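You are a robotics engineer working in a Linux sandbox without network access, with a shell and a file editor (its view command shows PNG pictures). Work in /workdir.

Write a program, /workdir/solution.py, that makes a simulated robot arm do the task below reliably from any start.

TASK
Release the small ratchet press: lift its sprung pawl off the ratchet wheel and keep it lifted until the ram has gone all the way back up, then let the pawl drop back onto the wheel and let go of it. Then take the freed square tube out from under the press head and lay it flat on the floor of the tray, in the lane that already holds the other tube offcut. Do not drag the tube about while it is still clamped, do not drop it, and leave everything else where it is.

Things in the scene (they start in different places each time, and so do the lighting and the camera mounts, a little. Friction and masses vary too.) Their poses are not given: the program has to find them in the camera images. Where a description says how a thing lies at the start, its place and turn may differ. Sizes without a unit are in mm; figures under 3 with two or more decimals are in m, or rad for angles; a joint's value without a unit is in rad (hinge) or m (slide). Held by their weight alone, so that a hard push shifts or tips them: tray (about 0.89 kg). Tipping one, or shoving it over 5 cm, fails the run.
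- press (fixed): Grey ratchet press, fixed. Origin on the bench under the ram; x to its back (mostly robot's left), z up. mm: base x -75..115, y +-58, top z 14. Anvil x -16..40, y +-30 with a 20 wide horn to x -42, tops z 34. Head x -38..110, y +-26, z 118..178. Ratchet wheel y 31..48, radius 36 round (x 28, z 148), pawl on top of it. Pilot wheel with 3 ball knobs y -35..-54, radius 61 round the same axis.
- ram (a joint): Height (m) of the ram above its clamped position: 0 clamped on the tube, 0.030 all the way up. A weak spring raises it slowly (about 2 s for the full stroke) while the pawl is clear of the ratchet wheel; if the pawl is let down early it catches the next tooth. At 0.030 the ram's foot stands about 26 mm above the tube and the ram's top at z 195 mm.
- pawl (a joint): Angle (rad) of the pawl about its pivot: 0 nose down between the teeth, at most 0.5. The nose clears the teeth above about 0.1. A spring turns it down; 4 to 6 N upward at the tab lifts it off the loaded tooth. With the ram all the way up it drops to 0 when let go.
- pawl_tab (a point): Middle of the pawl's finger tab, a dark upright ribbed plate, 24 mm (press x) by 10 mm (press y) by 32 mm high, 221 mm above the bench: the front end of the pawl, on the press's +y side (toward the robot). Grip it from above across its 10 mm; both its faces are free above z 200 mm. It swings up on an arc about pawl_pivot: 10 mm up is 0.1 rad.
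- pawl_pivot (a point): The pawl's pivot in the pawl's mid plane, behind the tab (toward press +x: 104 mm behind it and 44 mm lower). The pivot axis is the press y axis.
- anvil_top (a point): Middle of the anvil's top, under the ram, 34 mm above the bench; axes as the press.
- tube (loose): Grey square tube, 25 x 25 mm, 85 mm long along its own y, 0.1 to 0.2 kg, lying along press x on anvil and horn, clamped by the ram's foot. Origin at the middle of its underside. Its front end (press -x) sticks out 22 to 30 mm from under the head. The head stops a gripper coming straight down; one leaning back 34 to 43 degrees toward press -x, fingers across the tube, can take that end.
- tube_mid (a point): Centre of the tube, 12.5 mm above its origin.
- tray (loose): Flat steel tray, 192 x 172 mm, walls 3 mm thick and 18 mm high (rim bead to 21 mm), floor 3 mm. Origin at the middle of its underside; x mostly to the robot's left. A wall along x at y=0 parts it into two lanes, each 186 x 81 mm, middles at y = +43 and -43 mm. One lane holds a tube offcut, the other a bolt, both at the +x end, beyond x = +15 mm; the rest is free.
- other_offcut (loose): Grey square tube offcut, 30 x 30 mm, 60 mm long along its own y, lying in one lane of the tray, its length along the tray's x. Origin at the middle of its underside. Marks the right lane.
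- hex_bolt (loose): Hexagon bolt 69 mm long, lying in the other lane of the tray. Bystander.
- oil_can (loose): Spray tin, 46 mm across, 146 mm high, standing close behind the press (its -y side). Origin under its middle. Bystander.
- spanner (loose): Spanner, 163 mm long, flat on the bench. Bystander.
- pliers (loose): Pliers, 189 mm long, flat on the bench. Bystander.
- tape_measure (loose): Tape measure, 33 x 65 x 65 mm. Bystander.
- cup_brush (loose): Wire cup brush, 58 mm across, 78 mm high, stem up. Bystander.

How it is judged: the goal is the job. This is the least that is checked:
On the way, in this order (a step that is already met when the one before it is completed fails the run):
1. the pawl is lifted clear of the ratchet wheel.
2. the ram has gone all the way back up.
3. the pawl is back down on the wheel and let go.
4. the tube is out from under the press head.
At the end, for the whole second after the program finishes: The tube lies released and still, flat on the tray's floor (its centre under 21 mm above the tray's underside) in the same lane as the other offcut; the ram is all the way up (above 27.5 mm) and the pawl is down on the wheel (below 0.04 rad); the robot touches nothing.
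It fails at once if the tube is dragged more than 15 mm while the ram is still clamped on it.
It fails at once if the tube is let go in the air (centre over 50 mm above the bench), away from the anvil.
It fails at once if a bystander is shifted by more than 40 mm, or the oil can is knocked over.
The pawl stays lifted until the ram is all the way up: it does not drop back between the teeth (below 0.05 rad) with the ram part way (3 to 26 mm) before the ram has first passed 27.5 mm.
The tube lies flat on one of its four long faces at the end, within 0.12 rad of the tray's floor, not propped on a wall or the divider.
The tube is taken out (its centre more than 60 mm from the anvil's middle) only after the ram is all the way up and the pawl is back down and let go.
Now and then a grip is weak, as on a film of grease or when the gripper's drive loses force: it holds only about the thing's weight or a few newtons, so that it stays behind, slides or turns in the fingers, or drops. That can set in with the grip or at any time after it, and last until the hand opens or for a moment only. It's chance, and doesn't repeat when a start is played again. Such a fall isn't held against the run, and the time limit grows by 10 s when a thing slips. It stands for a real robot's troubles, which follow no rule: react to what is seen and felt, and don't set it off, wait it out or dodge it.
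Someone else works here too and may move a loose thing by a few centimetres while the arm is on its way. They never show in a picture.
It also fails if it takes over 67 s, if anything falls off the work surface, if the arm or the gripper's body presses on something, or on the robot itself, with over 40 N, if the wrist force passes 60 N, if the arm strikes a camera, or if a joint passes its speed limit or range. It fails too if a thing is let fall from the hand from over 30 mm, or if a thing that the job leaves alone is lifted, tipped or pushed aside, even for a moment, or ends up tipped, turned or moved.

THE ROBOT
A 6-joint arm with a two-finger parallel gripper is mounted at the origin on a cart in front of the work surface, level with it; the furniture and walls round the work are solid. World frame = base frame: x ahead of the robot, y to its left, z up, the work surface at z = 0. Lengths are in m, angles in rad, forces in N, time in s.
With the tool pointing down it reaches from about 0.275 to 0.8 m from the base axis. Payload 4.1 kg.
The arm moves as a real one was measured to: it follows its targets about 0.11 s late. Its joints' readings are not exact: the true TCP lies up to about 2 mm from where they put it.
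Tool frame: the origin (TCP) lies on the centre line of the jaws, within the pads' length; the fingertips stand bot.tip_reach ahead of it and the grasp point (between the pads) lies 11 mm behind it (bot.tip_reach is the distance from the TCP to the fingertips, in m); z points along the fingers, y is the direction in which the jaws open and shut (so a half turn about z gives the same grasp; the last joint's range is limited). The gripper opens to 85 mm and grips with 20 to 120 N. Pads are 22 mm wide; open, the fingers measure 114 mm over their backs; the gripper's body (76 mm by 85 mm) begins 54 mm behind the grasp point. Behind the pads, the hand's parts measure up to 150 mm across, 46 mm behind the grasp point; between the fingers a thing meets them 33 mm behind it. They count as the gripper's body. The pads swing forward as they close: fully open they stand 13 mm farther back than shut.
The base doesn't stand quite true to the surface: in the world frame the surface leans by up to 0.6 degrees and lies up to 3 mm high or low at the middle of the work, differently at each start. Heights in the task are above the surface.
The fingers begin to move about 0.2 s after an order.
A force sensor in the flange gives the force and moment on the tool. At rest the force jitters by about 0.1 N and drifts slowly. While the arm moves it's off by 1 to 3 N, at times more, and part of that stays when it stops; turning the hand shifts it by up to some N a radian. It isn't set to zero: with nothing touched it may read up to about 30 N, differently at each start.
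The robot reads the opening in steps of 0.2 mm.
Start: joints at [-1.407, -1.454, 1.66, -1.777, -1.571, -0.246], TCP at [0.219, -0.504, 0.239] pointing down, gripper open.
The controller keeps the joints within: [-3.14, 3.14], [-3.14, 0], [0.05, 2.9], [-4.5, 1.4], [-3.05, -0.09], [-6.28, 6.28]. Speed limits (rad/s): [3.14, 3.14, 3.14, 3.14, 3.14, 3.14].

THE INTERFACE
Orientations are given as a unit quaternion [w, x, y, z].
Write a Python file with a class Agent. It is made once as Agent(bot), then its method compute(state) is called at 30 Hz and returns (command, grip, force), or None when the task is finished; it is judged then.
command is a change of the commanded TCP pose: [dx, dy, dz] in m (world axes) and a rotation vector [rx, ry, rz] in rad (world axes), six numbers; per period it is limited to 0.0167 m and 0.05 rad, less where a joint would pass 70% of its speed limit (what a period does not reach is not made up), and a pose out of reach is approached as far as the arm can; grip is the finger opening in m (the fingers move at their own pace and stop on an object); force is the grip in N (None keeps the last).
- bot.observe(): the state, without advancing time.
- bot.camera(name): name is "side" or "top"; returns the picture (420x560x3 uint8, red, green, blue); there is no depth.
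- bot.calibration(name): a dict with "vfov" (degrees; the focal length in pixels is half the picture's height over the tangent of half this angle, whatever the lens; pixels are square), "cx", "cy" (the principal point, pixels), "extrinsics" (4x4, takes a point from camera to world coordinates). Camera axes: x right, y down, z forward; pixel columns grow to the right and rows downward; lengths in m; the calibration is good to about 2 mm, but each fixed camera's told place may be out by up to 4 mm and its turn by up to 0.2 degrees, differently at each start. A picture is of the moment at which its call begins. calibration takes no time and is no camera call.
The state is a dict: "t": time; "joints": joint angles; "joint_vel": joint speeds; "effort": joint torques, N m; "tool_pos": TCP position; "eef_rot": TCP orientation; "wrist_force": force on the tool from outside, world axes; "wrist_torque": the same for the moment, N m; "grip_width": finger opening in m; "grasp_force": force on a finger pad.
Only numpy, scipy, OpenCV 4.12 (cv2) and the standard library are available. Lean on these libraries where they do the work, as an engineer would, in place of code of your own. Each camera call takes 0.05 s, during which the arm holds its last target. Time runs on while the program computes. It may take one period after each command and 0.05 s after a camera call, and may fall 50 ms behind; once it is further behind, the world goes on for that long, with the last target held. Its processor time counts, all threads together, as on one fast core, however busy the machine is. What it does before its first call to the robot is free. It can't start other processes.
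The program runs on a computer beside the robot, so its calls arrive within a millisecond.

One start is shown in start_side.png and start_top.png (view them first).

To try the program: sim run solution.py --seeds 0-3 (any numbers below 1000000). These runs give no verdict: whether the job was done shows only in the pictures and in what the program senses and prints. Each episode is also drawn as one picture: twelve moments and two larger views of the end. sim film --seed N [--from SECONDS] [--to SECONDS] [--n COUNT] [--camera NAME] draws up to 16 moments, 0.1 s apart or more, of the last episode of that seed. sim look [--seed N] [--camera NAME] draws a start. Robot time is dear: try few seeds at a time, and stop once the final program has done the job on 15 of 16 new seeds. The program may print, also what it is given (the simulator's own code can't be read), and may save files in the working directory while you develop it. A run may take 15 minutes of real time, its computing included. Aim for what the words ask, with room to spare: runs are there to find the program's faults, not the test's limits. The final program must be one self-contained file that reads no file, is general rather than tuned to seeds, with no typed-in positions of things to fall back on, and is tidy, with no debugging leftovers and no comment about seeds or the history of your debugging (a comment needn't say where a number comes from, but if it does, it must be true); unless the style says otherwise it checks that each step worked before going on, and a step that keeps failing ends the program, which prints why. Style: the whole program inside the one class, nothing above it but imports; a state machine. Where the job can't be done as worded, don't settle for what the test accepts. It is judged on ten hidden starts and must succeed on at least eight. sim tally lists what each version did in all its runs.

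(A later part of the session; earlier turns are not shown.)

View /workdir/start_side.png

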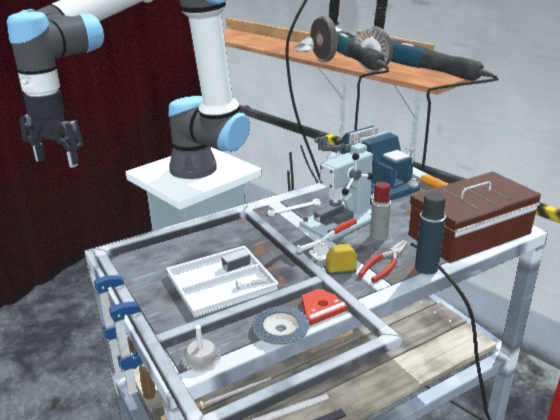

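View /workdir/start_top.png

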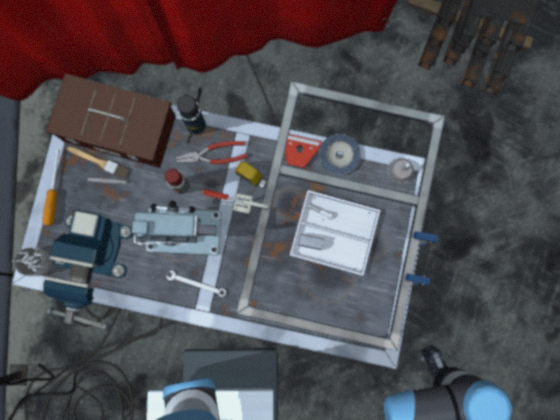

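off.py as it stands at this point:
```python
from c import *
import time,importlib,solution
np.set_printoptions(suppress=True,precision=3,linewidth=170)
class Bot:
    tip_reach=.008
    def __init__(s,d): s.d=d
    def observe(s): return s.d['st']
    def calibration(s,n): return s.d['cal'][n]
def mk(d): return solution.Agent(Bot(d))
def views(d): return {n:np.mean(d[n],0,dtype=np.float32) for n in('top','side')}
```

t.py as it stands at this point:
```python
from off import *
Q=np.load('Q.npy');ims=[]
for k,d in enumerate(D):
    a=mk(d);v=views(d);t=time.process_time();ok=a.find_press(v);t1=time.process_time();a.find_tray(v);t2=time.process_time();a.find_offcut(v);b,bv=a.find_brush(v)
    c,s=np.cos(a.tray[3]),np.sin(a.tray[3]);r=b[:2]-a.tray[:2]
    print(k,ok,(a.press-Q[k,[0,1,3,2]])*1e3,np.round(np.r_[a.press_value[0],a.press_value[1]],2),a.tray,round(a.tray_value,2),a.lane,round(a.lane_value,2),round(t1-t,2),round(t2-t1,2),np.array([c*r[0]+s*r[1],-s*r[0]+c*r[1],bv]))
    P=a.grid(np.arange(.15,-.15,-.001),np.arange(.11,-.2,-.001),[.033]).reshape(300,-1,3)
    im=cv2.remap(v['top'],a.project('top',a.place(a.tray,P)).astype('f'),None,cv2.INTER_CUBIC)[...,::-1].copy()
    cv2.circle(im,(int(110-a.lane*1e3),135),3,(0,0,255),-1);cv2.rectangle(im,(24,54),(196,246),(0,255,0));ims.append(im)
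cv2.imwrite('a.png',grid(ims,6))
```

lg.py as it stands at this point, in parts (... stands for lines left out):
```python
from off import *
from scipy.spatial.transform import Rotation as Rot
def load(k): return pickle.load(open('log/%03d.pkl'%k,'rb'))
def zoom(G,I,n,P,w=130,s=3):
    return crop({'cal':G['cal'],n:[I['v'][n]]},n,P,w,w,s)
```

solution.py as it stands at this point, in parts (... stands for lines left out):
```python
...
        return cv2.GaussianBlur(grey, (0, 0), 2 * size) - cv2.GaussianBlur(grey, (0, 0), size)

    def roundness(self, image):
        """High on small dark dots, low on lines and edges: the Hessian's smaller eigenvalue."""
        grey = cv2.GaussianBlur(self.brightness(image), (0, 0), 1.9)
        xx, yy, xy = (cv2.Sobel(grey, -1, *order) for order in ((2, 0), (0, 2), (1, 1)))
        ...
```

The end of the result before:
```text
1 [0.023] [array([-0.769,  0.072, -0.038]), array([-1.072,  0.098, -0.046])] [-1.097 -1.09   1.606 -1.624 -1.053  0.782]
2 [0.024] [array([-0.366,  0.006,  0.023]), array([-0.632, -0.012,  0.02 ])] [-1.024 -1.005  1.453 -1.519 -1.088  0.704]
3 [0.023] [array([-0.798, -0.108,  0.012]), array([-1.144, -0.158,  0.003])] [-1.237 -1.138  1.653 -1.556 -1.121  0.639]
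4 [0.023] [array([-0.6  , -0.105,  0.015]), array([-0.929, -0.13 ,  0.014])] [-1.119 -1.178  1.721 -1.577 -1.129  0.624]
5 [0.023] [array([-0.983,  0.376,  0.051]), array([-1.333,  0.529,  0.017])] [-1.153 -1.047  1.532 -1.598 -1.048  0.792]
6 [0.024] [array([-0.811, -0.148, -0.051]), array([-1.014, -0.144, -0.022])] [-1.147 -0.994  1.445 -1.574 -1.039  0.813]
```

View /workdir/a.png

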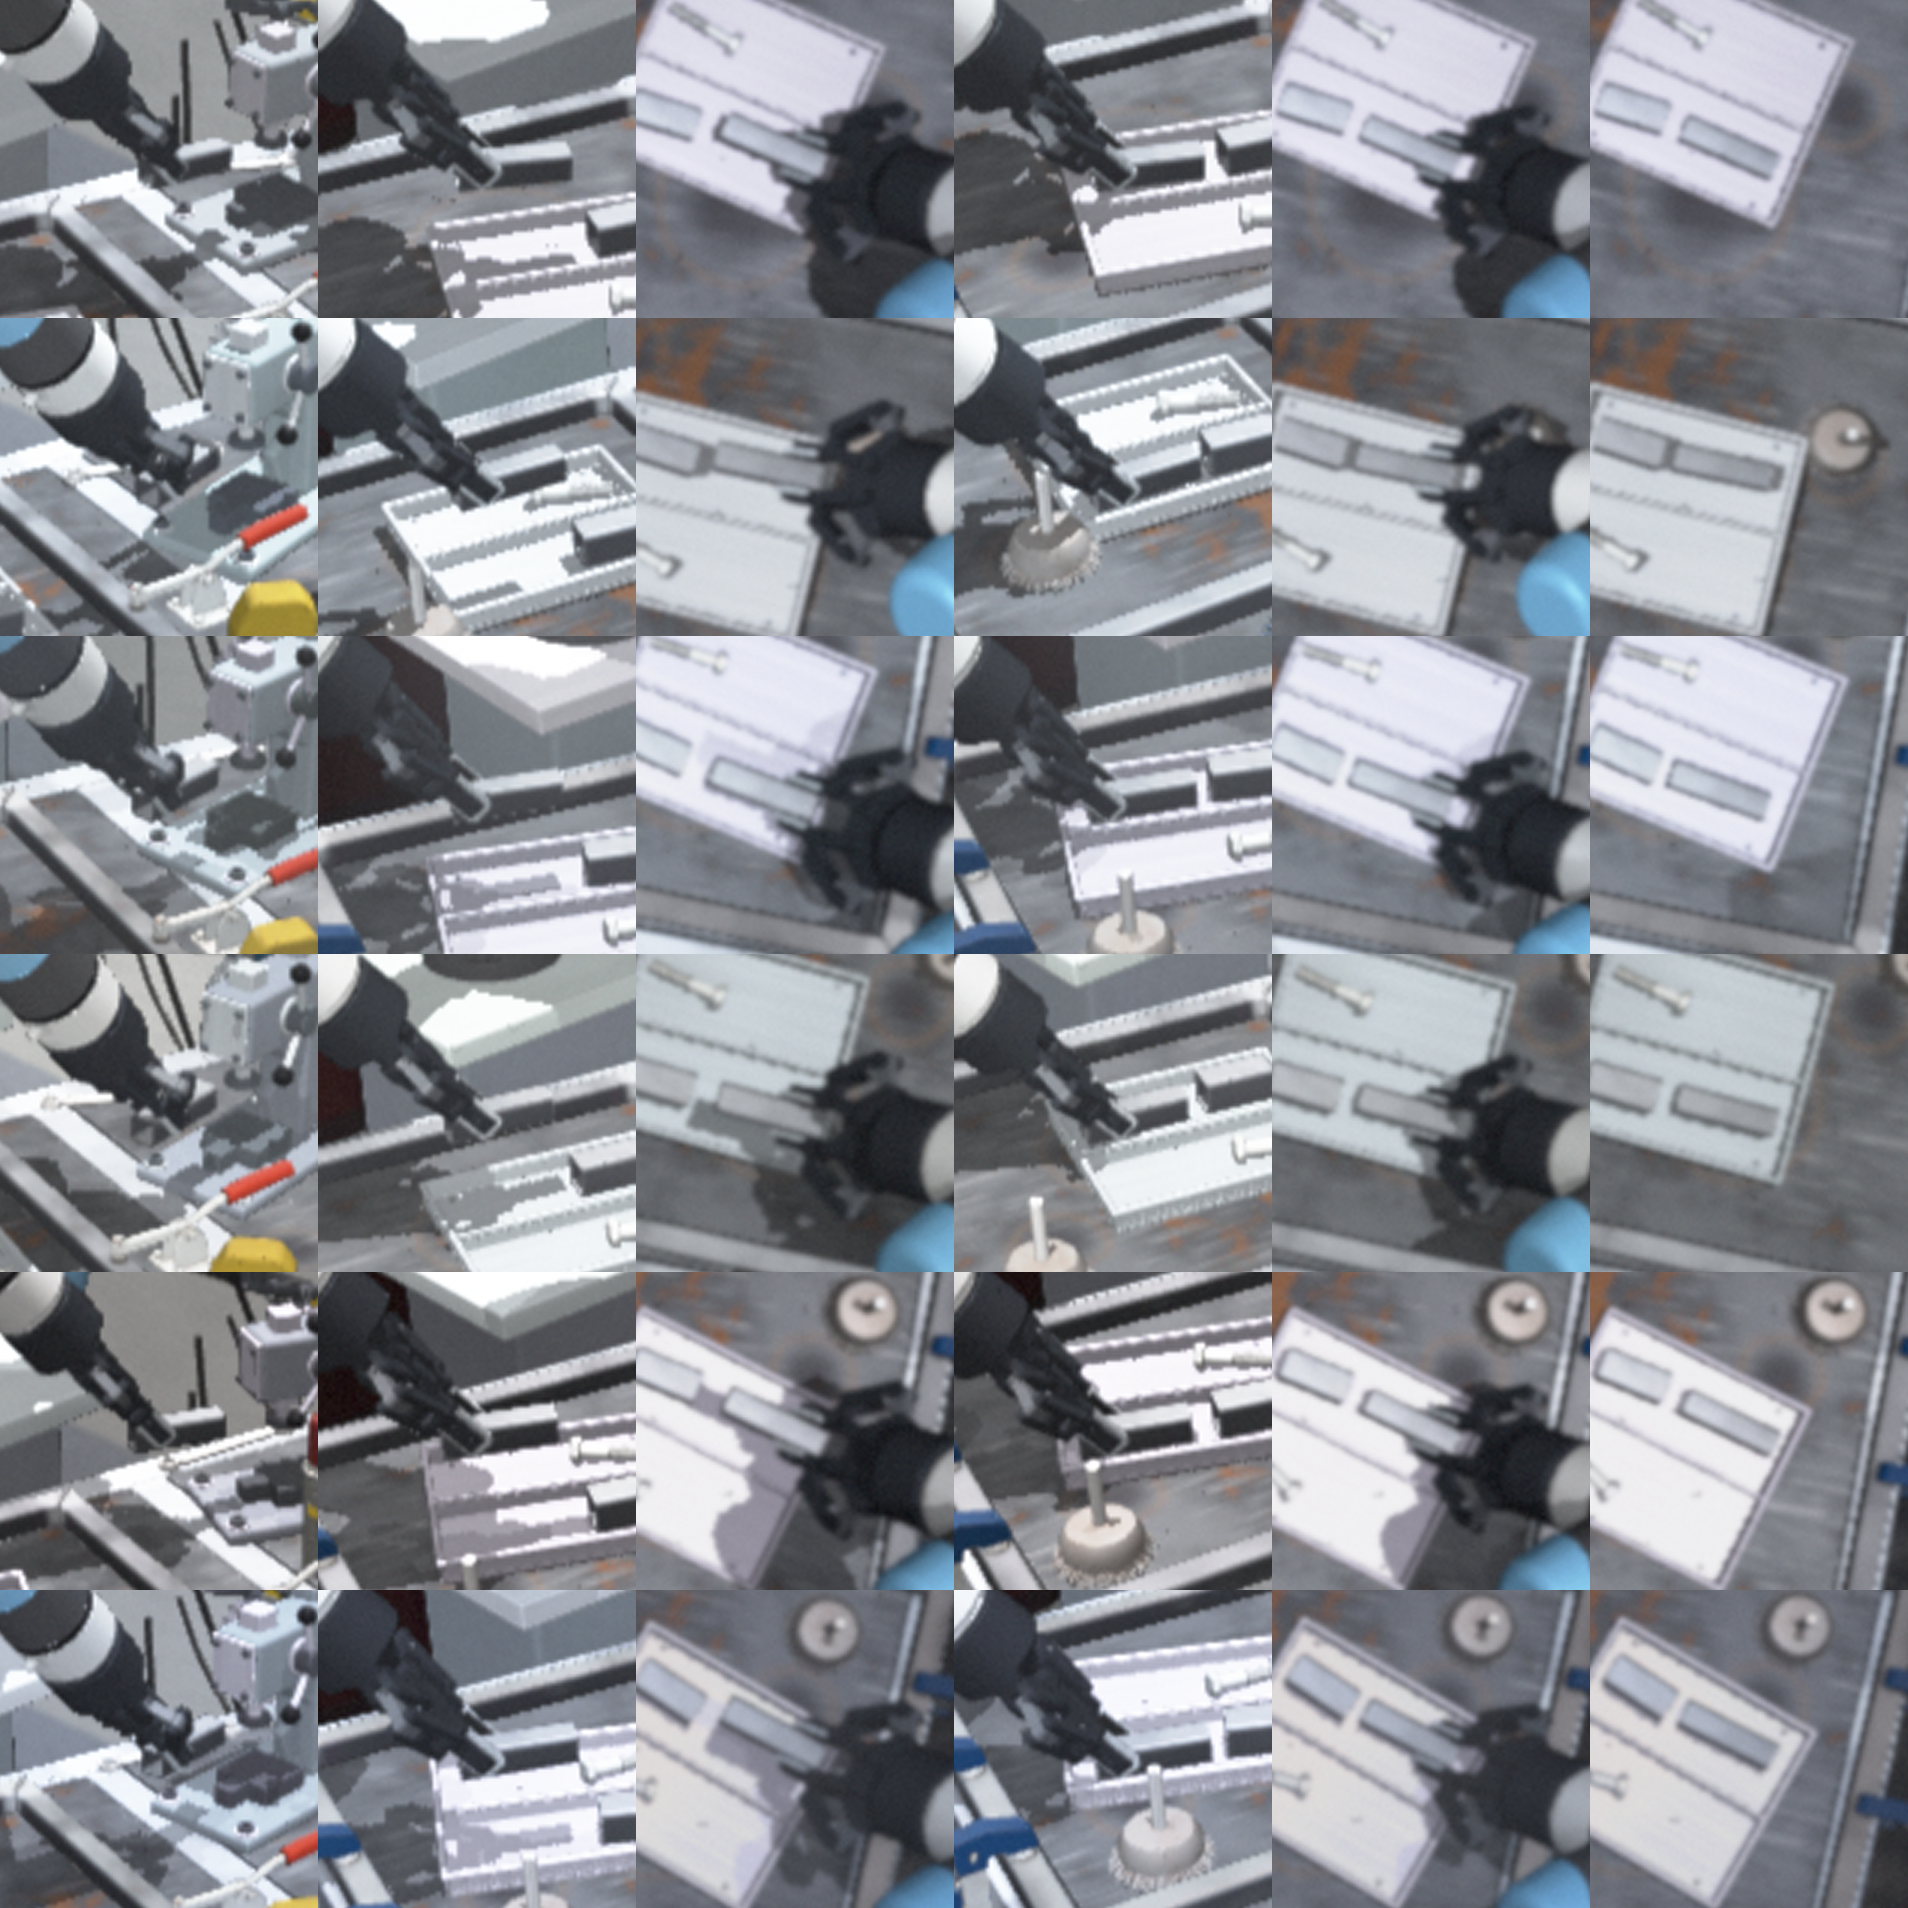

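```bash
cd /workdir; cp solution.py v1.py; cat > solution.py <<'E'
import itertools

import cv2
import numpy as np
from scipy.optimize import differential_evolution, least_squares
from scipy.spatial.transform import Rotation as Rot


class Agent:
    """Releases the ratchet press and lays the freed tube in the tray.

    A state machine: each state is a generator that yields once per control
    period and returns the name of the next state, or None to finish.

        survey -> touch_tab -> grip_tab -> lift_pawl -> release_pawl
               -> take_tube -> carry -> lay_down -> find_tube -> end

    A tube that has turned in the fingers goes from carry to tip_down. One that
    is lost or lies wrongly goes from find_tube back to take_tube.

    Units are m, rad, N and s. Poses are arrays:
        press, tray  (x, y, z, yaw)
        tube         (x, y, z, yaw, pitch, roll) of its centre; x runs along it
                     and a positive pitch lowers its +x end
        hand         (x, y, z, yaw, lean) of the grasp point; the jaws shut
                     level, across yaw, and a positive lean tilts the wrist back
        hold         (along, up, angle): the grasp point in the tube's frame, and
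                     the lean at which the tube is level
    """

    DT = 1 / 30
    CAMERAS = ("top", "side")
    TRIES = 4  # times a state may be entered

    # The press, in its own frame.
    TAB_TOP = np.array([-0.014, 0.0395, 0.238])
    PIVOT = np.array([0.090, 0.0395, 0.177])
    BOLTS = np.array([[-0.062, 0.045, 0.0217], [-0.062, -0.045, 0.0217],
                      [0.102, 0.045, 0.0217], [0.102, -0.045, 0.0217]])
    BOLTS_SEEN = {"top": [0, 1, 2], "side": [0, 1, 3]}
    KNOB_CLAMPED = 1.73  # angle of the pilot wheel's upper knob with the ram down
    FULL_TURN = 1.87  # turn of the pilot wheel over the ram's stroke
    PAWL_LIFT = 0.22
    TUBE_CLAMPED = np.array([-0.0215, 0.0, 0.0465])
    PRESS_BOXES = np.array([[[-0.075, -0.058, 0.014], [0.115, 0.058, 0.014]],  # base
                            [[-0.016, -0.030, 0.014], [0.040, 0.030, 0.034]],  # anvil
                            [[-0.042, -0.010, 0.024], [-0.016, 0.010, 0.034]],  # horn
                            [[-0.015, -0.015, 0.085], [0.015, 0.015, 0.118]],  # ram
                            [[-0.038, -0.054, 0.118], [0.000, 0.048, 0.190]]])  # head and wheels

    # The tray, in its own frame.
    FLOOR = 0.003
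    LANE_Y = 0.043
    LANE_HALF = 0.0405
    FREE_X = (-0.093, 0.019)
    TRAY_BOXES = np.array([[[-0.095, y, 0.021], [0.095, y, 0.021]] for y in (-0.085, 0, 0.085)]
                          + [[[x, -0.085, 0.021], [x, 0.085, 0.021]] for x in (-0.095, 0.095)])

    TUBE_HALF = np.array([0.0425, 0.0125, 0.0125])
    CORNERS = np.array(list(itertools.product((-1, 1), repeat=3)))
    GRASP_TO_TCP = 0.011
    CARRY_HEIGHT = 0.118

    def __init__(self, bot):
        cv2.setNumThreads(1)
        self.bot = bot
        self.now = bot.observe()
        self.rng = np.random.default_rng(0)
        self.lens, self.eye, self.shift = {}, {}, {}
        for name in self.CAMERAS:
            cal = bot.calibration(name)
            focal = 210 / np.tan(np.radians(cal["vfov"]) / 2)
            matrix = np.array([[focal, 0, cal["cx"]], [0, focal, cal["cy"]], [0, 0, 1]])
            self.lens[name] = matrix @ np.linalg.inv(cal["extrinsics"])[:3]
            self.eye[name] = np.asarray(cal["extrinsics"])[:3, 3]
            self.shift[name] = np.zeros(2)

        rot = Rot.from_quat(self.now["eef_rot"], scalar_first=True)
        jaws = rot.apply([0, 1, 0])
        self.sent = (np.array(self.now["tool_pos"]), rot)
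        self.home = np.r_[self.sent[0] - rot.apply([0, 0, self.GRASP_TO_TCP]), np.arctan2(-jaws[0], jaws[1]), 0]
        self.hand, self.opening, self.squeeze = self.home, 0.085, 20.0

        self.first = self.marks_seen = self.tab_height = self.tab_grip = None
        self.press = self.tray = self.lane = self.tube = self.hold = self.last_held = None
        self.brushes = []
        self.entries, self.trouble = {}, ""
        self.enter("survey")

    # ------------------------------------------------------------ state machine

    def compute(self, state):
        self.now = state
        while self.state is not None:
            try:
                next(self.steps)
                return self.command(), self.opening, self.squeeze
            except StopIteration as end:
                self.enter(end.value)
        return None

    def enter(self, state):
        self.entries[state] = self.entries.get(state, 0) + 1
        if self.entries[state] > self.TRIES and state != "find_tube":
            print(f"Giving up after {self.TRIES} tries at {state}: {self.trouble}.")
            state = "give_up"
        self.state = state
        self.steps = getattr(self, state)() if state else None

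    def retry(self, state, why):
        print(f"{self.now['t']:.1f} s, {self.state}: {why}.")
        self.trouble = why
        return state

    def command(self):
        rot = self.turn(self.hand)
        pos = self.hand[:3] + rot.apply([0, 0, self.GRASP_TO_TCP])
        change = np.r_[pos - self.sent[0], (rot * self.sent[1].inv()).as_rotvec()]
        self.sent = (pos, rot)
        return change

    # ------------------------------------------------------------------- states

    def survey(self):
        if self.first is not None:
            yield from self.go_home()
        self.first = self.look(3)
        if not self.find_press(self.first):
            return self.retry("survey", "the press was not found")
        if not self.find_tray(self.first):
            return self.retry("survey", "the tray was not found")
        if not self.find_lane(self.first):
            return self.retry("survey", "it is not clear which lane holds the offcut")
        self.find_brush(self.first)
        return "touch_tab"

    def touch_tab(self):
        """Feel the height of the tab's top with the shut fingertips."""
        self.opening = 0.0
        tips = self.GRASP_TO_TCP + self.bot.tip_reach
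        top = np.r_[self.place(self.press, self.TAB_TOP + [0, 0, tips]), self.press[3], 0]
        yield from self.move(np.r_[self.hand[:2], top[2] + 0.05, self.hand[3:]], 0.3, settle=0)
        yield from self.move(self.raised(top, 0.05), 0.45, settle=0)
        yield from self.move(self.raised(top, 0.011), 0.15, settle=0.4)
        if not (yield from self.probe_down(0.022, 0.01, 2.5)):
            yield from self.move(self.raised(top, 0.05), 0.15)
            return self.retry("survey", "the pawl's tab was not felt where it was seen")
        self.tab_height = self.now["tool_pos"][2] - self.bot.tip_reach
        self.tab_grip = np.r_[top[:2], self.tab_height + tips - 0.026, top[3:]]
        yield from self.move(self.raised(self.tab_grip, 0.031), 0.1, settle=0)
        return "grip_tab"

    def grip_tab(self):
        """Shut slowly on the tab, giving way sideways so that the hand centres on it."""
        yield from self.fingers(0.034)
        yield from self.move(self.raised(self.tab_grip, 0.031), 0.3, settle=0)
        if not (yield from self.move(self.tab_grip, 0.08, settle=0.3, limit=10)):
            yield from self.move(self.raised(self.tab_grip, 0.05), 0.15)
            return self.retry("survey", "a finger struck the pawl")
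        across = self.turn(self.hand).apply([0, 1, 0])
        zero = self.now["wrist_force"]
        self.squeeze = 20.0
        for _ in range(72):
            self.opening = max(0.0, self.opening - 0.0005)
            give = np.clip((self.now["wrist_force"] - zero) @ across * 4e-5, -5e-4, 5e-4)
            self.hand = self.hand + np.r_[give * across, 0, 0]
            yield
        self.squeeze = 50.0
        yield from self.wait(0.3)
        if not 0.006 < self.now["grip_width"] < 0.013:
            return self.retry("grip_tab", "the fingers did not shut on the tab")
        self.tab_grip = self.hand
        self.fit_press(felt=np.r_[self.now["tool_pos"][:2], self.tab_height])
        return "lift_pawl"

    def lift_pawl(self):
        """Hold the pawl up until the pilot wheel has made its full turn and stands still."""
        yield from self.swing_pawl(0, self.PAWL_LIFT)
        turns = []
        while len(turns) < 5 or (np.ptp(turns[-5:]) > 0.04 and len(turns) < 30):
            yield from self.wait(0.1)
            turns.append(self.wheel_turn(self.look(1)))
        return "release_pawl"

    def release_pawl(self):
        yield from self.swing_pawl(self.PAWL_LIFT, 0.015)
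        yield from self.fingers(0.045)
        yield from self.move(self.raised(self.tab_grip, 0.045), 0.2, settle=0)
        if self.wheel_turn(self.look(2)) < 0.94 * self.FULL_TURN:
            return self.retry("grip_tab", "the ram is not all the way up")
        yield from self.move(np.r_[self.place(self.press, [-0.115, 0.01, 0.265]), self.press[3], 0.4], 0.3, settle=0.1)
        if self.pawl_angle(self.look(2)) > 0.04:
            yield from self.move(self.raised(self.tab_grip, 0.06), 0.3)
            return self.retry("grip_tab", "the pawl has not dropped back")
        self.tube = self.clamped_tube()
        return "take_tube"

    def take_tube(self):
        """Grip the tube where it lies and bring it clear of the press, to carrying height."""
        grasp, self.hold = self.plan_grasp()
        if grasp is None:
            print("Giving up: the hand has no room to grip the tube where it lies.")
            return "give_up"
        self.opening = 0.046
        self.last_held = self.tube[:3]
        ready = self.backed_off(grasp, 0.06)
        if np.linalg.norm(ready[:2] - self.hand[:2]) > 0.12:
            yield from self.move(self.raised(self.backed_off(grasp, 0.09), 0.07), 0.45, settle=0)
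        yield from self.move(ready, 0.3)
        yield from self.move(self.backed_off(grasp, 0.022), 0.1, settle=0, limit=8)
        yield from self.move(grasp, 0.05, limit=8)
        if np.linalg.norm(self.hand[:3] - grasp[:3]) > 0.008:
            return self.retry("find_tube", "the hand struck something on its way to the tube")
        self.hand = self.backed_off(self.hand, 0.003 if np.any(self.hand != grasp) else 0)
        self.squeeze = 80.0
        yield from self.fingers(0.0)
        if not self.holding() or self.now["grasp_force"] < self.squeeze / 4:
            return self.retry("find_tube", "the fingers have no firm grip on the tube")

        before = self.look(2)
        yield from self.move(self.raised(self.hand, 0.015), 0.06, settle=0.2, limit=20)
        self.look(2)
        inside = self.local(self.press, self.tube_corners(self.held_tube(self.hand, self.hold)))
        out = np.array([-np.cos(self.press[3]), -np.sin(self.press[3]), 0, 0, 0])
        depth = inside[:, 0].max() + 0.06 if np.abs(inside[:, 1]).min() < 0.06 else 0
        if depth > 0.035:
            yield from self.move(self.hand + (depth - 0.035) * out, 0.12, settle=0, limit=20)
        clear = self.hand + np.clip(depth, 0, 0.035) * out
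        clear[2] = self.CARRY_HEIGHT
        if not (yield from self.move(clear, 0.15, settle=0, limit=20)):
            return self.retry("find_tube", "the tube caught on something")
        if not self.holding():
            return self.retry("find_tube", "the tube slipped out of the fingers")
        return "carry"

    def carry(self):
        """Bring the tube over its lane, then look again at the tray and at how the tube is held."""
        self.find_brush(self.look(1))
        for _ in range(self.TRIES):
            goal = self.plan_place()
            yield from self.move(np.r_[goal[:2], self.CARRY_HEIGHT, goal[3:]], 0.3)
            if not self.holding():
                return self.retry("find_tube", "the tube slipped out of the fingers")
            views = self.look(2)
            if not self.tray_moved(views):
                break
        self.find_brush(views)
        if self.measure_hold(views):
            return self.retry("tip_down", "the tube has turned in the fingers")
        return "lay_down"

    def lay_down(self):
        goal = self.plan_place()
        free = yield from self.move(self.raised(goal, 0.045), 0.15, limit=8)
        views = self.look(2)
        if not self.holding():
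            return self.retry("find_tube", "the tube slipped out of the fingers")
        if not free or self.tray_moved(views) or self.measure_hold(views):
            yield from self.move(np.r_[self.hand[:2], self.CARRY_HEIGHT, self.hand[3:]], 0.15, settle=0)
            return self.retry("carry", "the tray or the tube has moved")
        goal = self.plan_place()
        if (yield from self.move(self.raised(goal, 0.011), 0.06, settle=0.3, limit=6)):
            yield from self.probe_down(0.019, 0.012, 3)
        if self.holding() and self.hand[2] > goal[2] + 0.016:
            yield from self.move(np.r_[self.hand[:2], self.CARRY_HEIGHT, self.hand[3:]], 0.15, settle=0)
            return self.retry("carry", "the tube met something above the tray's floor")
        return "find_tube"

    def tip_down(self):
        """Rest the hanging end on the tray's floor and lower the hand so that the tube turns level."""
        along, up, angle = self.hold
        lean = self.hand[4]
        goal = self.plan_place(np.array([along, up, lean]))
        level = self.held_tube(goal, [along, up, lean])
        pitch = angle - lean
        side = np.sign(pitch)
        foot = self.TUBE_HALF * [side, 0, -1]
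        heading = np.array([np.cos(goal[3]), np.sin(goal[3]), 0])
        rest = level[:3] + Rot.from_euler("Z", goal[3]).apply(foot)

        def tipped(tilt):
            arm = Rot.from_euler("ZY", [goal[3], tilt]).apply([along, 0, up] - foot)
            return np.r_[rest + arm - 2 * self.TUBE_HALF[2] * np.sin(tilt) * heading, goal[3:]]

        start = tipped(pitch)
        yield from self.move(np.r_[start[:2], max(self.hand[2], start[2] + 0.03), start[3:]], 0.15, settle=0)
        yield from self.move(self.raised(start, 0.008), 0.08, settle=0.3, limit=5)
        zero = self.now["wrist_force"][2]
        yield from self.probe_down(0.011, 0.012, 1.5)
        self.squeeze = 20.0
        ease = self.hand[2] - start[2]
        for tilt in np.linspace(pitch, 0, 30 + int(abs(pitch) * 50)):
            push = self.now["wrist_force"][2] - zero
            ease += np.clip((push - 15) * 3e-5, -1e-4 if ease > 0 else 0, 1e-3)
            self.hand = self.raised(tipped(tilt), ease)
            yield
        yield from self.wait(0.2)
        return "find_tube"

    def find_tube(self):
        """Let go, clear the cameras' view and see where the tube lies."""
        yield from self.fingers(max(self.now["grip_width"] + 0.013, 0.037) if self.opening == 0 else self.opening)
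        yield from self.go_home()
        views = self.look(3)
        self.tray_moved(views)
        if not self.locate_tube(views):
            if self.entries["find_tube"] < self.TRIES:
                return self.retry("find_tube", "the tube was not found")
            print("Giving up: the tube cannot be found.")
            return None
        if not self.tube_in_lane():
            return self.retry("take_tube", "the tube does not lie flat in the offcut's lane")
        print("Done: the tube lies in the offcut's lane.")
        return None

    def give_up(self):
        """Stop where the hand is; whatever it holds stays held."""
        yield from self.wait(0.3)

    # ------------------------------------------------------------------- motion

    def wait(self, seconds):
        for _ in range(round(seconds / self.DT)):
            yield

    def move(self, goal, speed, settle=0.2, limit=30):
        """Move straight to a hand pose. Stops and returns False on meeting a force over the limit."""
        start, zero = self.hand, self.now["wrist_force"]
        way, turn = np.linalg.norm(goal[:3] - start[:3]), np.linalg.norm(goal[3:] - start[3:])
        count = int(max(1.57 * way / speed, 1.4 * turn, 2 * np.sqrt(way)) / self.DT) + 1
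        shares = (1 - np.cos(np.pi * np.arange(1, count + 1) / count)) / 2
        for share in np.r_[shares, np.ones(round(settle / self.DT))]:
            self.hand = goal if share == 1 else start + share * (goal - start)
            yield
            if self.holding():
                self.last_held = self.hand[:3]
            if np.linalg.norm(self.now["wrist_force"] - zero) > limit:
                self.stop()
                yield from self.wait(0.2)
                return False
        return True

    def stop(self):
        """Take the target back to where the lagging arm is."""
        self.hand = self.hand + np.r_[np.clip(self.now["tool_pos"] - self.sent[0], -0.009, 0.009), 0, 0]

    def probe_down(self, reach, speed, limit):
        """Creep down until something pushes back; False if nothing did."""
        zero = self.now["wrist_force"][2]
        for _ in range(round(reach / speed / self.DT)):
            self.hand = self.raised(self.hand, -speed * self.DT)
            yield
            if self.now["wrist_force"][2] - zero > limit:
                self.stop()
                return True
        return False

    def fingers(self, opening):
        """Order an opening and wait until the fingers stand still."""
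        self.opening = opening
        yield from self.wait(0.3)
        widths = []
        while len(widths) < 4 or (np.ptp(widths[-4:]) > 0.0003 and len(widths) < 45):
            widths.append(self.now["grip_width"])
            yield

    def swing_pawl(self, start, end):
        """Carry the gripped tab along its arc, the hand turning with it."""
        arm = self.local(self.press, self.tab_grip[:3]) - self.PIVOT
        for angle in np.linspace(start, end, 24):
            spot = self.place(self.press, self.PIVOT + Rot.from_euler("Y", angle).apply(arm))
            self.hand = np.r_[spot, self.tab_grip[3], -angle]
            yield
        yield from self.wait(0.1)

    def go_home(self):
        if np.allclose(self.hand, self.home):
            return
        near_press = np.linalg.norm(self.hand[:2] - self.press[:2]) < 0.15
        away = self.backed_off(self.hand, 0.05) if near_press else self.raised(self.hand, 0.05)
        yield from self.move(away, 0.15, settle=0)
        if self.hand[2] < 0.15:
            yield from self.move(np.r_[self.hand[:2], 0.15, self.hand[3:]], 0.3, settle=0)
        yield from self.move(self.home, 0.45, settle=0.25)

    def holding(self):
        return self.opening == 0 and 0.019 < self.now["grip_width"] < 0.038

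    # ----------------------------------------------------------------- geometry

    @staticmethod
    def turn(hand):
        return Rot.from_euler("ZY", [hand[3], np.pi - hand[4]])

    @staticmethod
    def raised(hand, height):
        return hand + [0, 0, height, 0, 0]

    def backed_off(self, hand, distance):
        return hand - np.r_[self.turn(hand).apply([0, 0, distance]), 0, 0]

    @staticmethod
    def place(pose, points):
        """Points of a frame (x, y, z, yaw) in the world; a stack of poses gives one row each."""
        if pose.ndim > 1:
            pose = pose[:, None]
        c, s = np.cos(pose[..., 3]), np.sin(pose[..., 3])
        x, y, z = np.moveaxis(np.asarray(points, float), -1, 0)
        return np.stack([c * x - s * y + pose[..., 0], s * x + c * y + pose[..., 1], z + pose[..., 2]], -1)

    @staticmethod
    def local(pose, points):
        return Rot.from_euler("Z", -pose[3]).apply(points - pose[:3])

    @staticmethod
    def grid(*axes):
        return np.stack(np.meshgrid(*axes, indexing="ij"), -1).reshape(-1, len(axes))

    def clamped_tube(self):
        return np.r_[self.place(self.press, self.TUBE_CLAMPED), self.press[3], 0, 0]

    def tube_corners(self, tube):
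        return tube[:3] + Rot.from_euler("ZYX", tube[3:]).apply(self.CORNERS * self.TUBE_HALF)

    @staticmethod
    def held_tube(hand, hold):
        """The tube's pose for a hold, or for each of a stack of holds."""
        along, up, angle = np.transpose(hold)
        zero = np.zeros_like(angle)
        angles = np.stack([zero + hand[3], angle - hand[4], zero], -1)
        centre = hand[:3] - Rot.from_euler("ZYX", angles).apply(np.stack([along, zero, up], -1))
        return np.concatenate([centre, angles], -1)

    @staticmethod
    def hand_on(tube, hold):
        """The hand's pose that gives a hold on a tube."""
        spot = tube[:3] + Rot.from_euler("ZY", tube[3:5]).apply([hold[0], 0, hold[1]])
        return np.r_[spot, tube[3], hold[2] - tube[4]]

    def tube_in_lane(self):
        corners = self.local(self.tray, self.tube_corners(self.tube))
        return (np.abs(corners[:, 1] - self.lane).max() < self.LANE_HALF + 0.004
                and np.abs(corners[:, 0]).max() < -self.FREE_X[0] + 0.005
                and corners[:, 2].mean() < 0.023 and abs(np.sin(self.tube[4])) < 0.15)

    # ----------------------------------------------------------------- planning

    @staticmethod
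    def hand_boxes(opening):
        """Centres and half sizes of fingers, linkage and body, about the grasp point."""
        y = opening / 2 + 0.005
        return (np.array([[0, y, -0.004], [0, -y, -0.004], [0, 0, -0.048], [0, 0, -0.154]]),
                np.array([[0.011, 0.005, 0.023], [0.011, 0.005, 0.023], [0.018, 0.068, 0.018], [0.038, 0.043, 0.1]]))

    def obstacles(self):
        """Points on the press, on the tray with its contents and on the cup brush."""
        def fill(boxes):
            return np.concatenate([self.grid(*[np.linspace(a, b, int((b - a) / 0.007) + 2) for a, b in zip(*box)])
                                   for box in boxes])
        contents = [[[0.02, self.lane - 0.018, 0.033], [0.087, self.lane + 0.018, 0.033]],
                    [[0.02, -self.lane - 0.018, 0.018], [0.087, -self.lane + 0.018, 0.018]]]
        brush = fill([[[-0.018, -0.018, 0.034], [0.018, 0.018, 0.034]], [[-0.004, -0.004, 0.034], [0.004, 0.004, 0.078]]])
        return np.unique(np.concatenate([self.place(self.press, fill(self.PRESS_BOXES)),
                                         self.place(self.tray, fill([*self.TRAY_BOXES, *contents])),
                                         *[self.place(pose, brush) for pose in self.brushes]]), axis=0)

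    def clearance(self, hand, opening, points):
        """Smallest gap between the hand and the points; negative where they overlap."""
        centres, halves = self.hand_boxes(opening)
        gaps = np.abs(self.turn(hand).inv().apply(points - hand[:3])[:, None] - centres) - halves
        return (np.linalg.norm(np.maximum(gaps, 0), axis=2) + np.minimum(gaps.max(axis=2), 0)).min()

    def plan_grasp(self):
        """The grasp with room for the hand that is most upright and nearest the tube's middle."""
        if np.array_equal(self.tube, self.clamped_tube()):
            hold = np.array([-0.0255, 0.0115, np.radians(39)])
            return self.hand_on(self.tube, hold), hold
        points = self.obstacles()
        axes = Rot.from_euler("ZYX", self.tube[3:]).as_matrix().T
        best = (-np.inf, None, None)
        for jaws, end in itertools.product(np.r_[axes[1:], -axes[1:]], (1, -1)):
            yaw = self.home[3] + (np.arctan2(-jaws[0], jaws[1]) - self.home[3] + np.pi) % (2 * np.pi) - np.pi
            if abs(jaws[2]) > 0.72 or abs(yaw - self.tray[3]) > 1.7:
                continue
            pitch = np.arctan2(-end * axes[0, 2], end * axes[0, :2] @ [np.cos(yaw), np.sin(yaw)])
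            for along, angle in self.grid([-0.026, -0.013, 0, 0.013, 0.026], np.radians([-42, -30, -15, 0, 15, 30, 42])):
                hold = np.array([along, 0.019 * np.cos(angle) + 0.011 * abs(np.sin(angle)) - 0.008, angle])
                hand = self.hand_on(np.r_[self.tube[:3], yaw, pitch], hold)
                if abs(hand[4]) > np.radians(52) or along * angle > 0:
                    continue
                room = self.clearance(hand, 0.046, points)
                merit = min(room, 0.005) - 0.06 * abs(along) - 0.001 * (abs(hand[4]) + abs(angle)) - 0.0003 * abs(yaw - self.tray[3])
                if room > -0.005 and merit > best[0]:
                    best = (merit, hand, hold)
        return best[1:]

    def plan_place(self, hold=None):
        """The hand pose that lays the tube in the lane, set aside or askew if the hand needs the room."""
        hold = self.hold if hold is None else hold
        points = self.obstacles()
        points = points[np.linalg.norm(points - self.tray[:3], axis=1) < 0.3]
        best = (-np.inf, None)
        half_turns = [0] if hold[2] > -0.1 else [0, np.pi if self.hand[3] < self.tray[3] else -np.pi]
        for aside, askew, half_turn in self.grid(np.arange(-3, 4) * 0.004, np.arange(-4, 5) * 0.1, half_turns):
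            centre = [np.mean(self.FREE_X), self.lane + aside, self.FLOOR + self.TUBE_HALF[2]]
            hand = self.hand_on(np.r_[self.place(self.tray, centre), self.tray[3] + askew + half_turn, 0], hold)
            spare = self.LANE_HALF - abs(aside) - self.TUBE_HALF[:2] @ np.abs([np.sin(askew), np.cos(askew)])
            room = min(self.clearance(hand, 0.037, points), spare, 0.012)
            merit = room - 0.03 * abs(aside) - 0.002 * abs(askew) - 0.0003 * abs(half_turn)
            if merit > best[0]:
                best = (merit, hand)
        return best[1]

    # ------------------------------------------------------------ vision: basics

    def look(self, count):
        """Both cameras' log brightness, averaged over some pictures."""
        views = {}
        for name in self.CAMERAS:
            picture = np.mean([self.bot.camera(name) for _ in range(count)], axis=0, dtype=np.float32)
            views[name] = np.log(picture.max(axis=2) + 12)
        return views

    def project(self, name, points):
        lens = self.lens[name]
        rays = (points.reshape(-1, 3) @ lens[:, :3].T + lens[:, 3]).reshape(points.shape)
        return rays[..., :2] / rays[..., 2:] + self.shift[name]

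    @staticmethod
    def read(image, pixels):
        rows = pixels.astype(np.float32).reshape(-1, pixels.shape[-2], 2)
        values = cv2.remap(image, rows, None, cv2.INTER_LINEAR, borderMode=cv2.BORDER_REPLICATE)
        return values.reshape(pixels.shape[:-1] + image.shape[2:])

    def sample(self, image, name, points):
        return self.read(image, self.project(name, points))

    @staticmethod
    def blur(image, size):
        return cv2.GaussianBlur(image, (0, 0), size)

    def workspace(self, step):
        spots = self.grid(np.arange(0.2, 0.8, step), np.arange(-0.7, 0.7, step), [0.0], [0.0])
        reach = np.hypot(spots[:, 0], spots[:, 1])
        return spots[(reach > 0.3) & (reach < 0.78)]

    def climb(self, score, pose, steps, rounds=1):
        """The best pose and its score on ever finer grids round the given one."""
        offsets = self.grid(*[np.arange(-3, 4) * step if step else [0.0] for step in steps])
        for _ in range(rounds):
            values = score(pose + offsets)
            pose, offsets = pose + offsets[values.argmax()], offsets / 2.5
        return pose, values.max()

    # ------------------------------------------------------------- vision: press

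    def knobs(self, turn):
        a = np.add.outer(self.KNOB_CLAMPED - turn, np.radians([0, 120, 240]))
        return np.stack([0.028 + 0.053 * np.cos(a), np.full_like(a, -0.0442), 0.148 + 0.053 * np.sin(a)], -1)

    def marks(self, name):
        """The press's dark dots that a camera sees: the knobs and the base's bolts."""
        return np.r_[self.knobs(0.0), self.BOLTS[self.BOLTS_SEEN[name]]]

    def dots(self, image):
        """High on small dark dots, low on lines and edges: the Hessian's smaller eigenvalue."""
        smooth = self.blur(image, 1.9)
        xx, yy, xy = (cv2.Sobel(smooth, -1, *order) for order in ((2, 0), (0, 2), (1, 1)))
        return np.maximum((xx + yy) / 2 - np.hypot((xx - yy) / 2, xy), 0)

    @staticmethod
    def peak(image, pixel, radius):
        """The sub-pixel maximum near a pixel; NaN if there is none."""
        x, y = np.round(pixel).astype(int) - radius
        patch = cv2.getRectSubPix(image, (2 * radius + 1,) * 2, (float(x + radius), float(y + radius)))
        j, i = np.unravel_index(patch.argmax(), patch.shape)
        if min(i, j) == 0 or max(i, j) == 2 * radius or patch[j, i] < 0.05:
            return np.full(2, np.nan)
        a, b, c = np.array([patch[j, i - 1:i + 2], patch[j - 1:j + 2, i]]).T
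        return np.array([x + i, y + j]) + 0.5 * (a - c) / (a - 2 * b + c - 1e-9)

    def find_press(self, views):
        dots = {n: cv2.dilate(np.minimum(self.dots(views[n]), 0.25), np.ones((3, 3))) for n in self.CAMERAS}

        def score(poses):
            return sum(self.sample(dots[n], n, self.place(poses, self.marks(n))).sum(-1) for n in self.CAMERAS)

        spots, found = self.workspace(0.007), []
        for yaw in np.radians(np.arange(45, 136, 5)):
            poses = spots + [0, 0, 0, yaw]
            found.append(self.climb(score, poses[score(poses).argmax()], (0.002, 0.002, 0, 0.02)))
        self.press = max(found, key=lambda f: f[1])[0]
        dark = {n: self.blur(views[n], 3.2) - self.blur(views[n], 1.6) for n in self.CAMERAS}
        for radius in (4, 3):
            self.marks_seen = {n: np.array([self.peak(dark[n], pixel, radius)
                                            for pixel in self.project(n, self.place(self.press, self.marks(n)))])
                               for n in self.CAMERAS}
            matched = self.fit_press()
        return matched >= 8

    def fit_press(self, felt=None):
        """Fit the press's pose and each camera's pixel offset to the marks and to the tab as felt.

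        Returns the number of marks that agree with the fit.
        """
        def misses(v):
            self.press, self.shift = v[:4], {"top": v[4:6], "side": v[6:]}
            return np.concatenate([self.project(n, self.place(self.press, self.marks(n))) - self.marks_seen[n]
                                   for n in self.CAMERAS])

        def residuals(v):
            r = np.nan_to_num(misses(v)).ravel() / 0.35
            r = np.r_[r / (1 + r * r / 4) ** 0.25, v[2] / 0.003, v[4:] / 1.3]
            if felt is not None:
                r = np.r_[r, (self.local(self.press, felt) - self.TAB_TOP)[1:] / 0.0005]
            return r

        fit = least_squares(residuals, np.r_[self.press, self.shift["top"], self.shift["side"]], x_scale="jac", max_nfev=20)
        return np.sum(np.linalg.norm(misses(fit.x), axis=1) < 1.2)

    def wheel_turn(self, views):
        """How far the pilot wheel, which is geared to the ram, has turned from its clamped position."""
        turns = np.arange(-0.11, 1.98, 0.01)
        knobs = self.place(self.press, self.knobs(turns))
        return turns[self.sample(self.dots(views["side"]), "side", knobs).sum(-1).argmax()]

    def pawl_angle(self, views):
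        """The pawl's angle at which its tab best matches the first side picture."""
        tab = self.TAB_TOP + self.grid(np.arange(-0.018, 0.019, 0.002), [0.0], np.arange(-0.042, 0.007, 0.002))
        before = self.sample(self.first["side"], "side", self.place(self.press, tab))

        def match(angle):
            turned = self.PIVOT + Rot.from_euler("Y", angle).apply(tab - self.PIVOT)
            return np.corrcoef(before, self.sample(views["side"], "side", self.place(self.press, turned)))[0, 1]

        return max(np.arange(0, 0.3, 0.01), key=match)

    # ---------------------------------------------------- vision: tray and brush

    def outline_score(self, image, points, normals, gap):
        """Scores poses by how much brighter the top view is inside an outline than outside."""
        def score(poses):
            inner, outer = (self.sample(image, "top", self.place(poses, points + s * normals)) for s in (-gap, gap))
            return np.tanh((inner - outer) / 0.4).mean(-1)
        return score

    @staticmethod
    def rim(count):
        points, normals = [], []
        for t, side in itertools.product(np.linspace(-0.9, 0.9, count), (-1, 1)):
            points += [[0.097 * side, 0.087 * t, 0.02], [0.097 * t, 0.087 * side, 0.02]]
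            normals += [[side, 0, 0], [0, side, 0]]
        return np.array(points), np.array(normals)

    def find_tray(self, views, near=None):
        if near is None:
            spots, yaws = self.workspace(0.012), np.radians(np.arange(42, 139, 8))
        else:
            span = np.arange(-7, 8) * 0.01
            spots, yaws = self.grid(near[0] + span, near[1] + span, [0.0], [0.0]), near[3] + np.arange(-4, 5) * 0.1
        rough = self.outline_score(self.blur(views["top"], 1.5), *self.rim(5), 0.011)
        medium = self.outline_score(views["top"], *self.rim(10), 0.004)
        fine = self.outline_score(views["top"], *self.rim(20), 0.002)
        starts = [] if near is None else [np.r_[near[:2], self.press[2], near[3]]]
        for yaw in yaws:
            poses = spots + [0, 0, self.press[2], yaw]
            starts.append(poses[rough(poses).argmax()])
        pose = max((self.climb(medium, start, (0.003, 0.003, 0, 0.03)) for start in starts), key=lambda f: f[1])[0]
        pose, value = self.climb(fine, pose, (0.001, 0.001, 0, 0.01), rounds=2)
        if value > 0.2:
            self.tray = pose
        return value > 0.2

    def tray_moved(self, views):
        """Find the tray again; True if it is well away from where it was."""
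        old = self.tray
        self.find_tray(views, near=old)
        return np.linalg.norm(self.tray[:2] - old[:2]) > 0.012 or abs(self.tray[3] - old[3]) > 0.08

    def find_lane(self, views):
        """The offcut's lane is the one with a dark flank and a broad grey top at its +x end."""
        length = np.linspace(-0.025, 0.025, 6)
        faces = {"side": self.grid(length, [-0.015], [0.020, 0.024, 0.028]),
                 "top": self.grid(length, np.linspace(-0.013, 0.013, 5), [0.033])}
        light = {}
        for lane in (-self.LANE_Y, self.LANE_Y):
            poses = self.grid(np.arange(0.045, 0.066, 0.004), lane + np.arange(-0.02, 0.021, 0.003), [0.0], [0.0])
            light[lane] = sum(self.sample(views[n], n, self.place(self.tray, self.place(poses, faces[n]))).mean(-1)
                              for n in self.CAMERAS).min()
        self.lane = min(light, key=light.get)
        return light[-self.lane] - light[self.lane] > 0.15

    def find_brush(self, views):
        """Note the cup brush, a bright disc from above, if it stands by the tray's free end."""
        a = np.arange(24) * np.pi / 12
        normals = np.c_[np.cos(a), np.sin(a), 0 * a]
        score = self.outline_score(views["top"], normals * 0.025 + [0, 0, 0.02], normals, 0.005)
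        spots = self.grid(np.arange(-0.23, 0, 0.003), np.arange(-0.18, 0.18, 0.003), [0.0])
        spots = spots[(spots[:, 0] < -0.115) | (np.abs(spots[:, 1]) > 0.105)]
        poses = np.c_[self.place(self.tray, spots), np.zeros(len(spots))]
        values = score(poses)
        if values.max() > 0.55:
            self.brushes = self.brushes[:1] + [poses[values.argmax()]]

    # -------------------------------------------------------------- vision: tube

    def cover(self, name, boxes):
        """1 where any of some boxes, given by their corners, shows in a camera; else 0."""
        mask = np.zeros_like(self.first[name])
        for corners in boxes:
            cv2.fillConvexPoly(mask, cv2.convexHull(np.round(self.project(name, corners)).astype(np.int32)), 1.0)
        return cv2.dilate(mask, np.ones((3, 3)))

    def tube_score(self, views, size):
        """Scores tube poses by the edges and the area that are new since the first pictures.

        The hand is masked out. Whatever shows where the tube was clamped counts as new.
        """
        def slopes(image):
            smooth = self.blur(image, size)
            return np.dstack([cv2.Sobel(smooth, -1, 1, 0), cv2.Sobel(smooth, -1, 0, 1)]) / 8

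        hand = [self.hand[:3] + self.turn(self.hand).apply(centre + self.CORNERS * half)
                for centre, half in zip(*self.hand_boxes(self.now["grip_width"]))]
        edges, change = {}, {}
        for n in self.CAMERAS:
            shown = 1 - self.cover(n, hand)
            known = 1 - self.cover(n, [self.tube_corners(self.clamped_tube())])
            edges[n] = np.dstack([slopes(views[n]), slopes(self.first[n]) * known[..., None]]) * shown[..., None]
            change[n] = self.blur((np.tanh(np.abs(views[n] - self.first[n]) / 0.1) - 0.5) * shown * known, size)

        points, directions, faces = [], [], []
        for axis, count in enumerate((8, 3, 3)):
            along, first, second = np.roll(np.eye(3), -axis, axis=0)
            for a, b, t in self.grid((-1, 1), (-1, 1), (np.arange(count) + 0.5) * 2 / count - 1):
                points.append((t * along + a * first + b * second) * self.TUBE_HALF)
                directions.append(along * 2 * self.TUBE_HALF / count)
                faces.append([a * first, b * second])
        points, faces = np.array(points), np.array(faces)
        core = self.grid(np.linspace(-0.9, 0.9, 6), (-0.6, 0.6), (-0.6, 0.6)) * self.TUBE_HALF
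        model = np.r_[points, points + directions, core].T

        def score(tubes):
            rots = Rot.from_euler("ZYX", tubes[:, 3:]).as_matrix()
            world = (rots @ model).transpose(0, 2, 1) + tubes[:, None, :3]
            total = 0
            for n in self.CAMERAS:
                start, end, inner = np.split(self.project(n, world), [len(points), 2 * len(points)], axis=1)
                sight = np.einsum("ni,nij->nj", self.eye[n] - tubes[:, :3], rots)
                sight /= np.linalg.norm(sight, axis=1, keepdims=True)
                facing = np.clip(np.maximum(sight @ faces[:, 0].T, sight @ faces[:, 1].T) / 0.3, 0, 1)
                du, dv = np.moveaxis(end - start, -1, 0)
                length = np.hypot(du, dv) + 1e-6
                seen = self.read(edges[n], start)
                now, old = ((seen[..., i] * dv - seen[..., i + 1] * du) / length for i in (0, 2))
                plain = np.tanh(np.abs(now) * size / 0.05)
                fresh = np.minimum(plain, np.tanh(np.abs(now - old) * size / 0.05))
                total = total + (facing * length * (0.25 * plain + 0.75 * fresh)).sum(1) / 100
                total = total + 0.5 * self.read(change[n], inner).mean(1)
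            return total
        return score

    def optimise(self, score, low, high, population, rounds):
        fit = differential_evolution(lambda v: -score(np.reshape(v.T, (-1, len(low)))), list(zip(low, high)),
                                     init=population, maxiter=rounds, tol=0, recombination=0.9, polish=False,
                                     vectorized=True, updating="deferred", rng=self.rng)
        return fit.x, -fit.fun

    def measure_hold(self, views):
        """Update the hold from the pictures; True if the tube is no longer level enough to lay down."""
        rough, fine = self.tube_score(views, 1.4), self.tube_score(views, 0.8)
        holds = self.grid(np.arange(-0.045, 0.046, 0.005), np.arange(-0.016, 0.021, 0.004), np.arange(-1.9, 1.91, 0.08) + self.hand[4])
        values = rough(self.held_tube(self.hand, holds))
        steps = (0.002, 0.0012, 0.025)

        def score(holds):
            return fine(self.held_tube(self.hand, holds))

        kept, kept_value = self.climb(score, self.hold, steps, rounds=2)
        best, value = max((self.climb(score, holds[i], steps, rounds=2) for i in np.argsort(values)[:-5:-1]), key=lambda f: f[1])
        self.dbg = (kept - self.hold, kept_value, best - self.hold, value)
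        if value > kept_value + 0.1:
            kept = best
        if abs(kept[2] - self.hold[2]) < 0.07:
            kept[1:] = self.hold[1:]
        self.hold = kept
        return abs(self.hold[2] - self.hand[4]) > 0.15

    def locate_tube(self, views):
        """Find the tube, lying, propped or standing, near where the hand last had it."""
        clamped = self.clamped_tube()
        if all(np.quantile(np.abs(self.blur(views[n] - self.first[n], 0.8))[self.cover(n, [self.tube_corners(
                clamped)[:4], self.tube_corners(clamped)[:4] + 0.02 * np.r_[np.cos(clamped[3]), np.sin(clamped[3]), 0]]) > 0], 0.9) < 0.1 for n in self.CAMERAS):
            self.tube = clamped
            return True
        rough, fine = self.tube_score(views, 1.6), self.tube_score(views, 0.8)
        offcut = self.place(self.tray, [0.055, self.lane, 0.018])

        def possible(score):
            def checked(tubes):
                upward = Rot.from_euler("ZYX", tubes[:, 3:]).as_matrix()[:, 2]
                bottom = tubes[:, 2] - np.abs(upward) @ self.TUBE_HALF - self.press[2]
                overlap = np.maximum(0.028 - np.linalg.norm(tubes[:, :3] - offcut, axis=1), 0)
                return score(tubes) - 100 * (np.maximum(-0.004 - bottom, 0) + np.maximum(bottom - 0.038, 0) + overlap)
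            return checked

        count = 24000
        spots = self.last_held[:2] + self.rng.uniform(-0.15, 0.15, (count * 5, 2))
        changed = self.blur(np.tanh(np.abs(views["top"] - self.first["top"]) / 0.1), 3)
        weights = self.sample(changed, "top", np.c_[spots, np.full(len(spots), 0.03)].reshape(5, -1, 3)).ravel() ** 4
        spots = self.rng.choice(spots, count, p=weights / weights.sum())
        kind = self.rng.choice(3, count, p=[0.5, 0.4, 0.1])
        pitch = np.choose(kind, [0, self.rng.uniform(-0.8, 0.8, count), np.pi / 2])
        height = 0.0125 + 0.03 * np.abs(np.sin(pitch)) + self.rng.choice([0.002, 0.002, 0.014, 0.03], count)
        tubes = np.c_[spots, self.press[2] + height, self.rng.uniform(0, np.pi, count), pitch, np.zeros(count)]
        values = possible(rough)(tubes)

        found = []
        span = np.array([0.016, 0.016, 0.014, 0.35, 0.35, 0.6])
        for _ in range(5):
            start = tubes[values.argmax()]
            values[np.all(np.abs(tubes - start) < span * 0.8, axis=1)] = -np.inf
            population = start + span * self.rng.uniform(-0.6, 0.6, (60, 6))
            population[0] = start
            found.append(self.optimise(possible(fine), start - span, start + span, population, 35))
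        tube, value = max(found, key=lambda f: f[1])
        self.dbg = [round(f[1], 2) for f in found]
        if value > 0.8:
            self.tube = tube
        return value > 0.8
E
cat > lg.py <<'E'
from off import *
from scipy.spatial.transform import Rotation as Rot
def load(k): return pickle.load(open('log/%03d.pkl'%k,'rb'))
def rgb(v): return v if v.ndim==3 else np.dstack([np.exp(v.astype('f'))-12]*3)
def zoom(G,I,n,P,w=130,s=3): return crop({'cal':G['cal'],n:[rgb(I['v'][n])]},n,P,w,w,s)
def V(I): return {n:np.log(rgb(I['v'][n]).max(2).astype('f')+12) for n in I['v']}
def agent(G,i):
    a=mk({'st':G['L'][0][1],'cal':G['cal']});I=G['I'][i];a.first=V(G['I'][0]);a.now=I['st']
    for k in('press','tray','lane','shift','hand','hold','last_held'):
        if k in I['vars']: setattr(a,k,I['vars'][k])
    if 'hand' not in I['vars']:
        r=I['vars']['rot'];y=r.apply([0,1,0]);z=r.apply([0,0,1])
        a.hand=np.r_[I['vars']['pos']-.011*z,np.arctan2(-y[0],y[1]),np.arccos(min(1,-z[2]))];a.hold=np.array([-.0255,.0115,np.radians(39)])
    return a
def draw(G,i,a,tube,n,P=None,w=80,s=4):
    im,M=zoom(G,G['I'][i],n,tube[:3] if P is None else P,w,s);u=a.project(n,a.tube_corners(tube))@M[:,:2].T+M[:,2]
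    for p in range(8):
        for q in range(p):
            if p^q in(1,2,4): cv2.line(im,tuple(u[p].round().astype(int)),tuple(u[q].round().astype(int)),(0,255,0),1)
    return im
E
cat > t.py <<'E'
from lg import *
ims=[]
for k in range(7):
    G=load(k);I=G['I']
    a=agent(G,9);print(k,[round(a.wheel_turn(V(I[i])),2) for i in range(10)],a.pawl_angle(V(I[9])),a.pawl_angle(V(I[5])))
    for i in(12,13):
        a=agent(G,i);t=time.time();r=a.measure_hold(V(I[i]));print('  ',r,a.dbg,round(time.time()-t,2))
        ims+=[draw(G,i,a,a.held_tube(a.hand,a.hold),n) for n in('side','top')]
    a.find_brush(a.first);t=time.time();p=a.plan_place();print('   place',a.local(a.tray,p[:3]),p[3]-a.tray[3],a.clearance(p,.037,a.obstacles()),len(a.brushes),time.time()-t)
    h=a.hand;a=agent(G,-1);a.last_held=h[:3];t=time.time();print('  ',a.locate_tube(V(I[-1])),a.dbg,a.tube_in_lane(),a.local(a.tray,a.tube[:3]),a.tube[3:]-[a.tray[3],0,0],time.time()-t)
    ims+=[draw(G,-1,a,a.tube,n) for n in('side','top')]
cv2.imwrite('a.png',grid(ims,6))
E
python3 t.py
```

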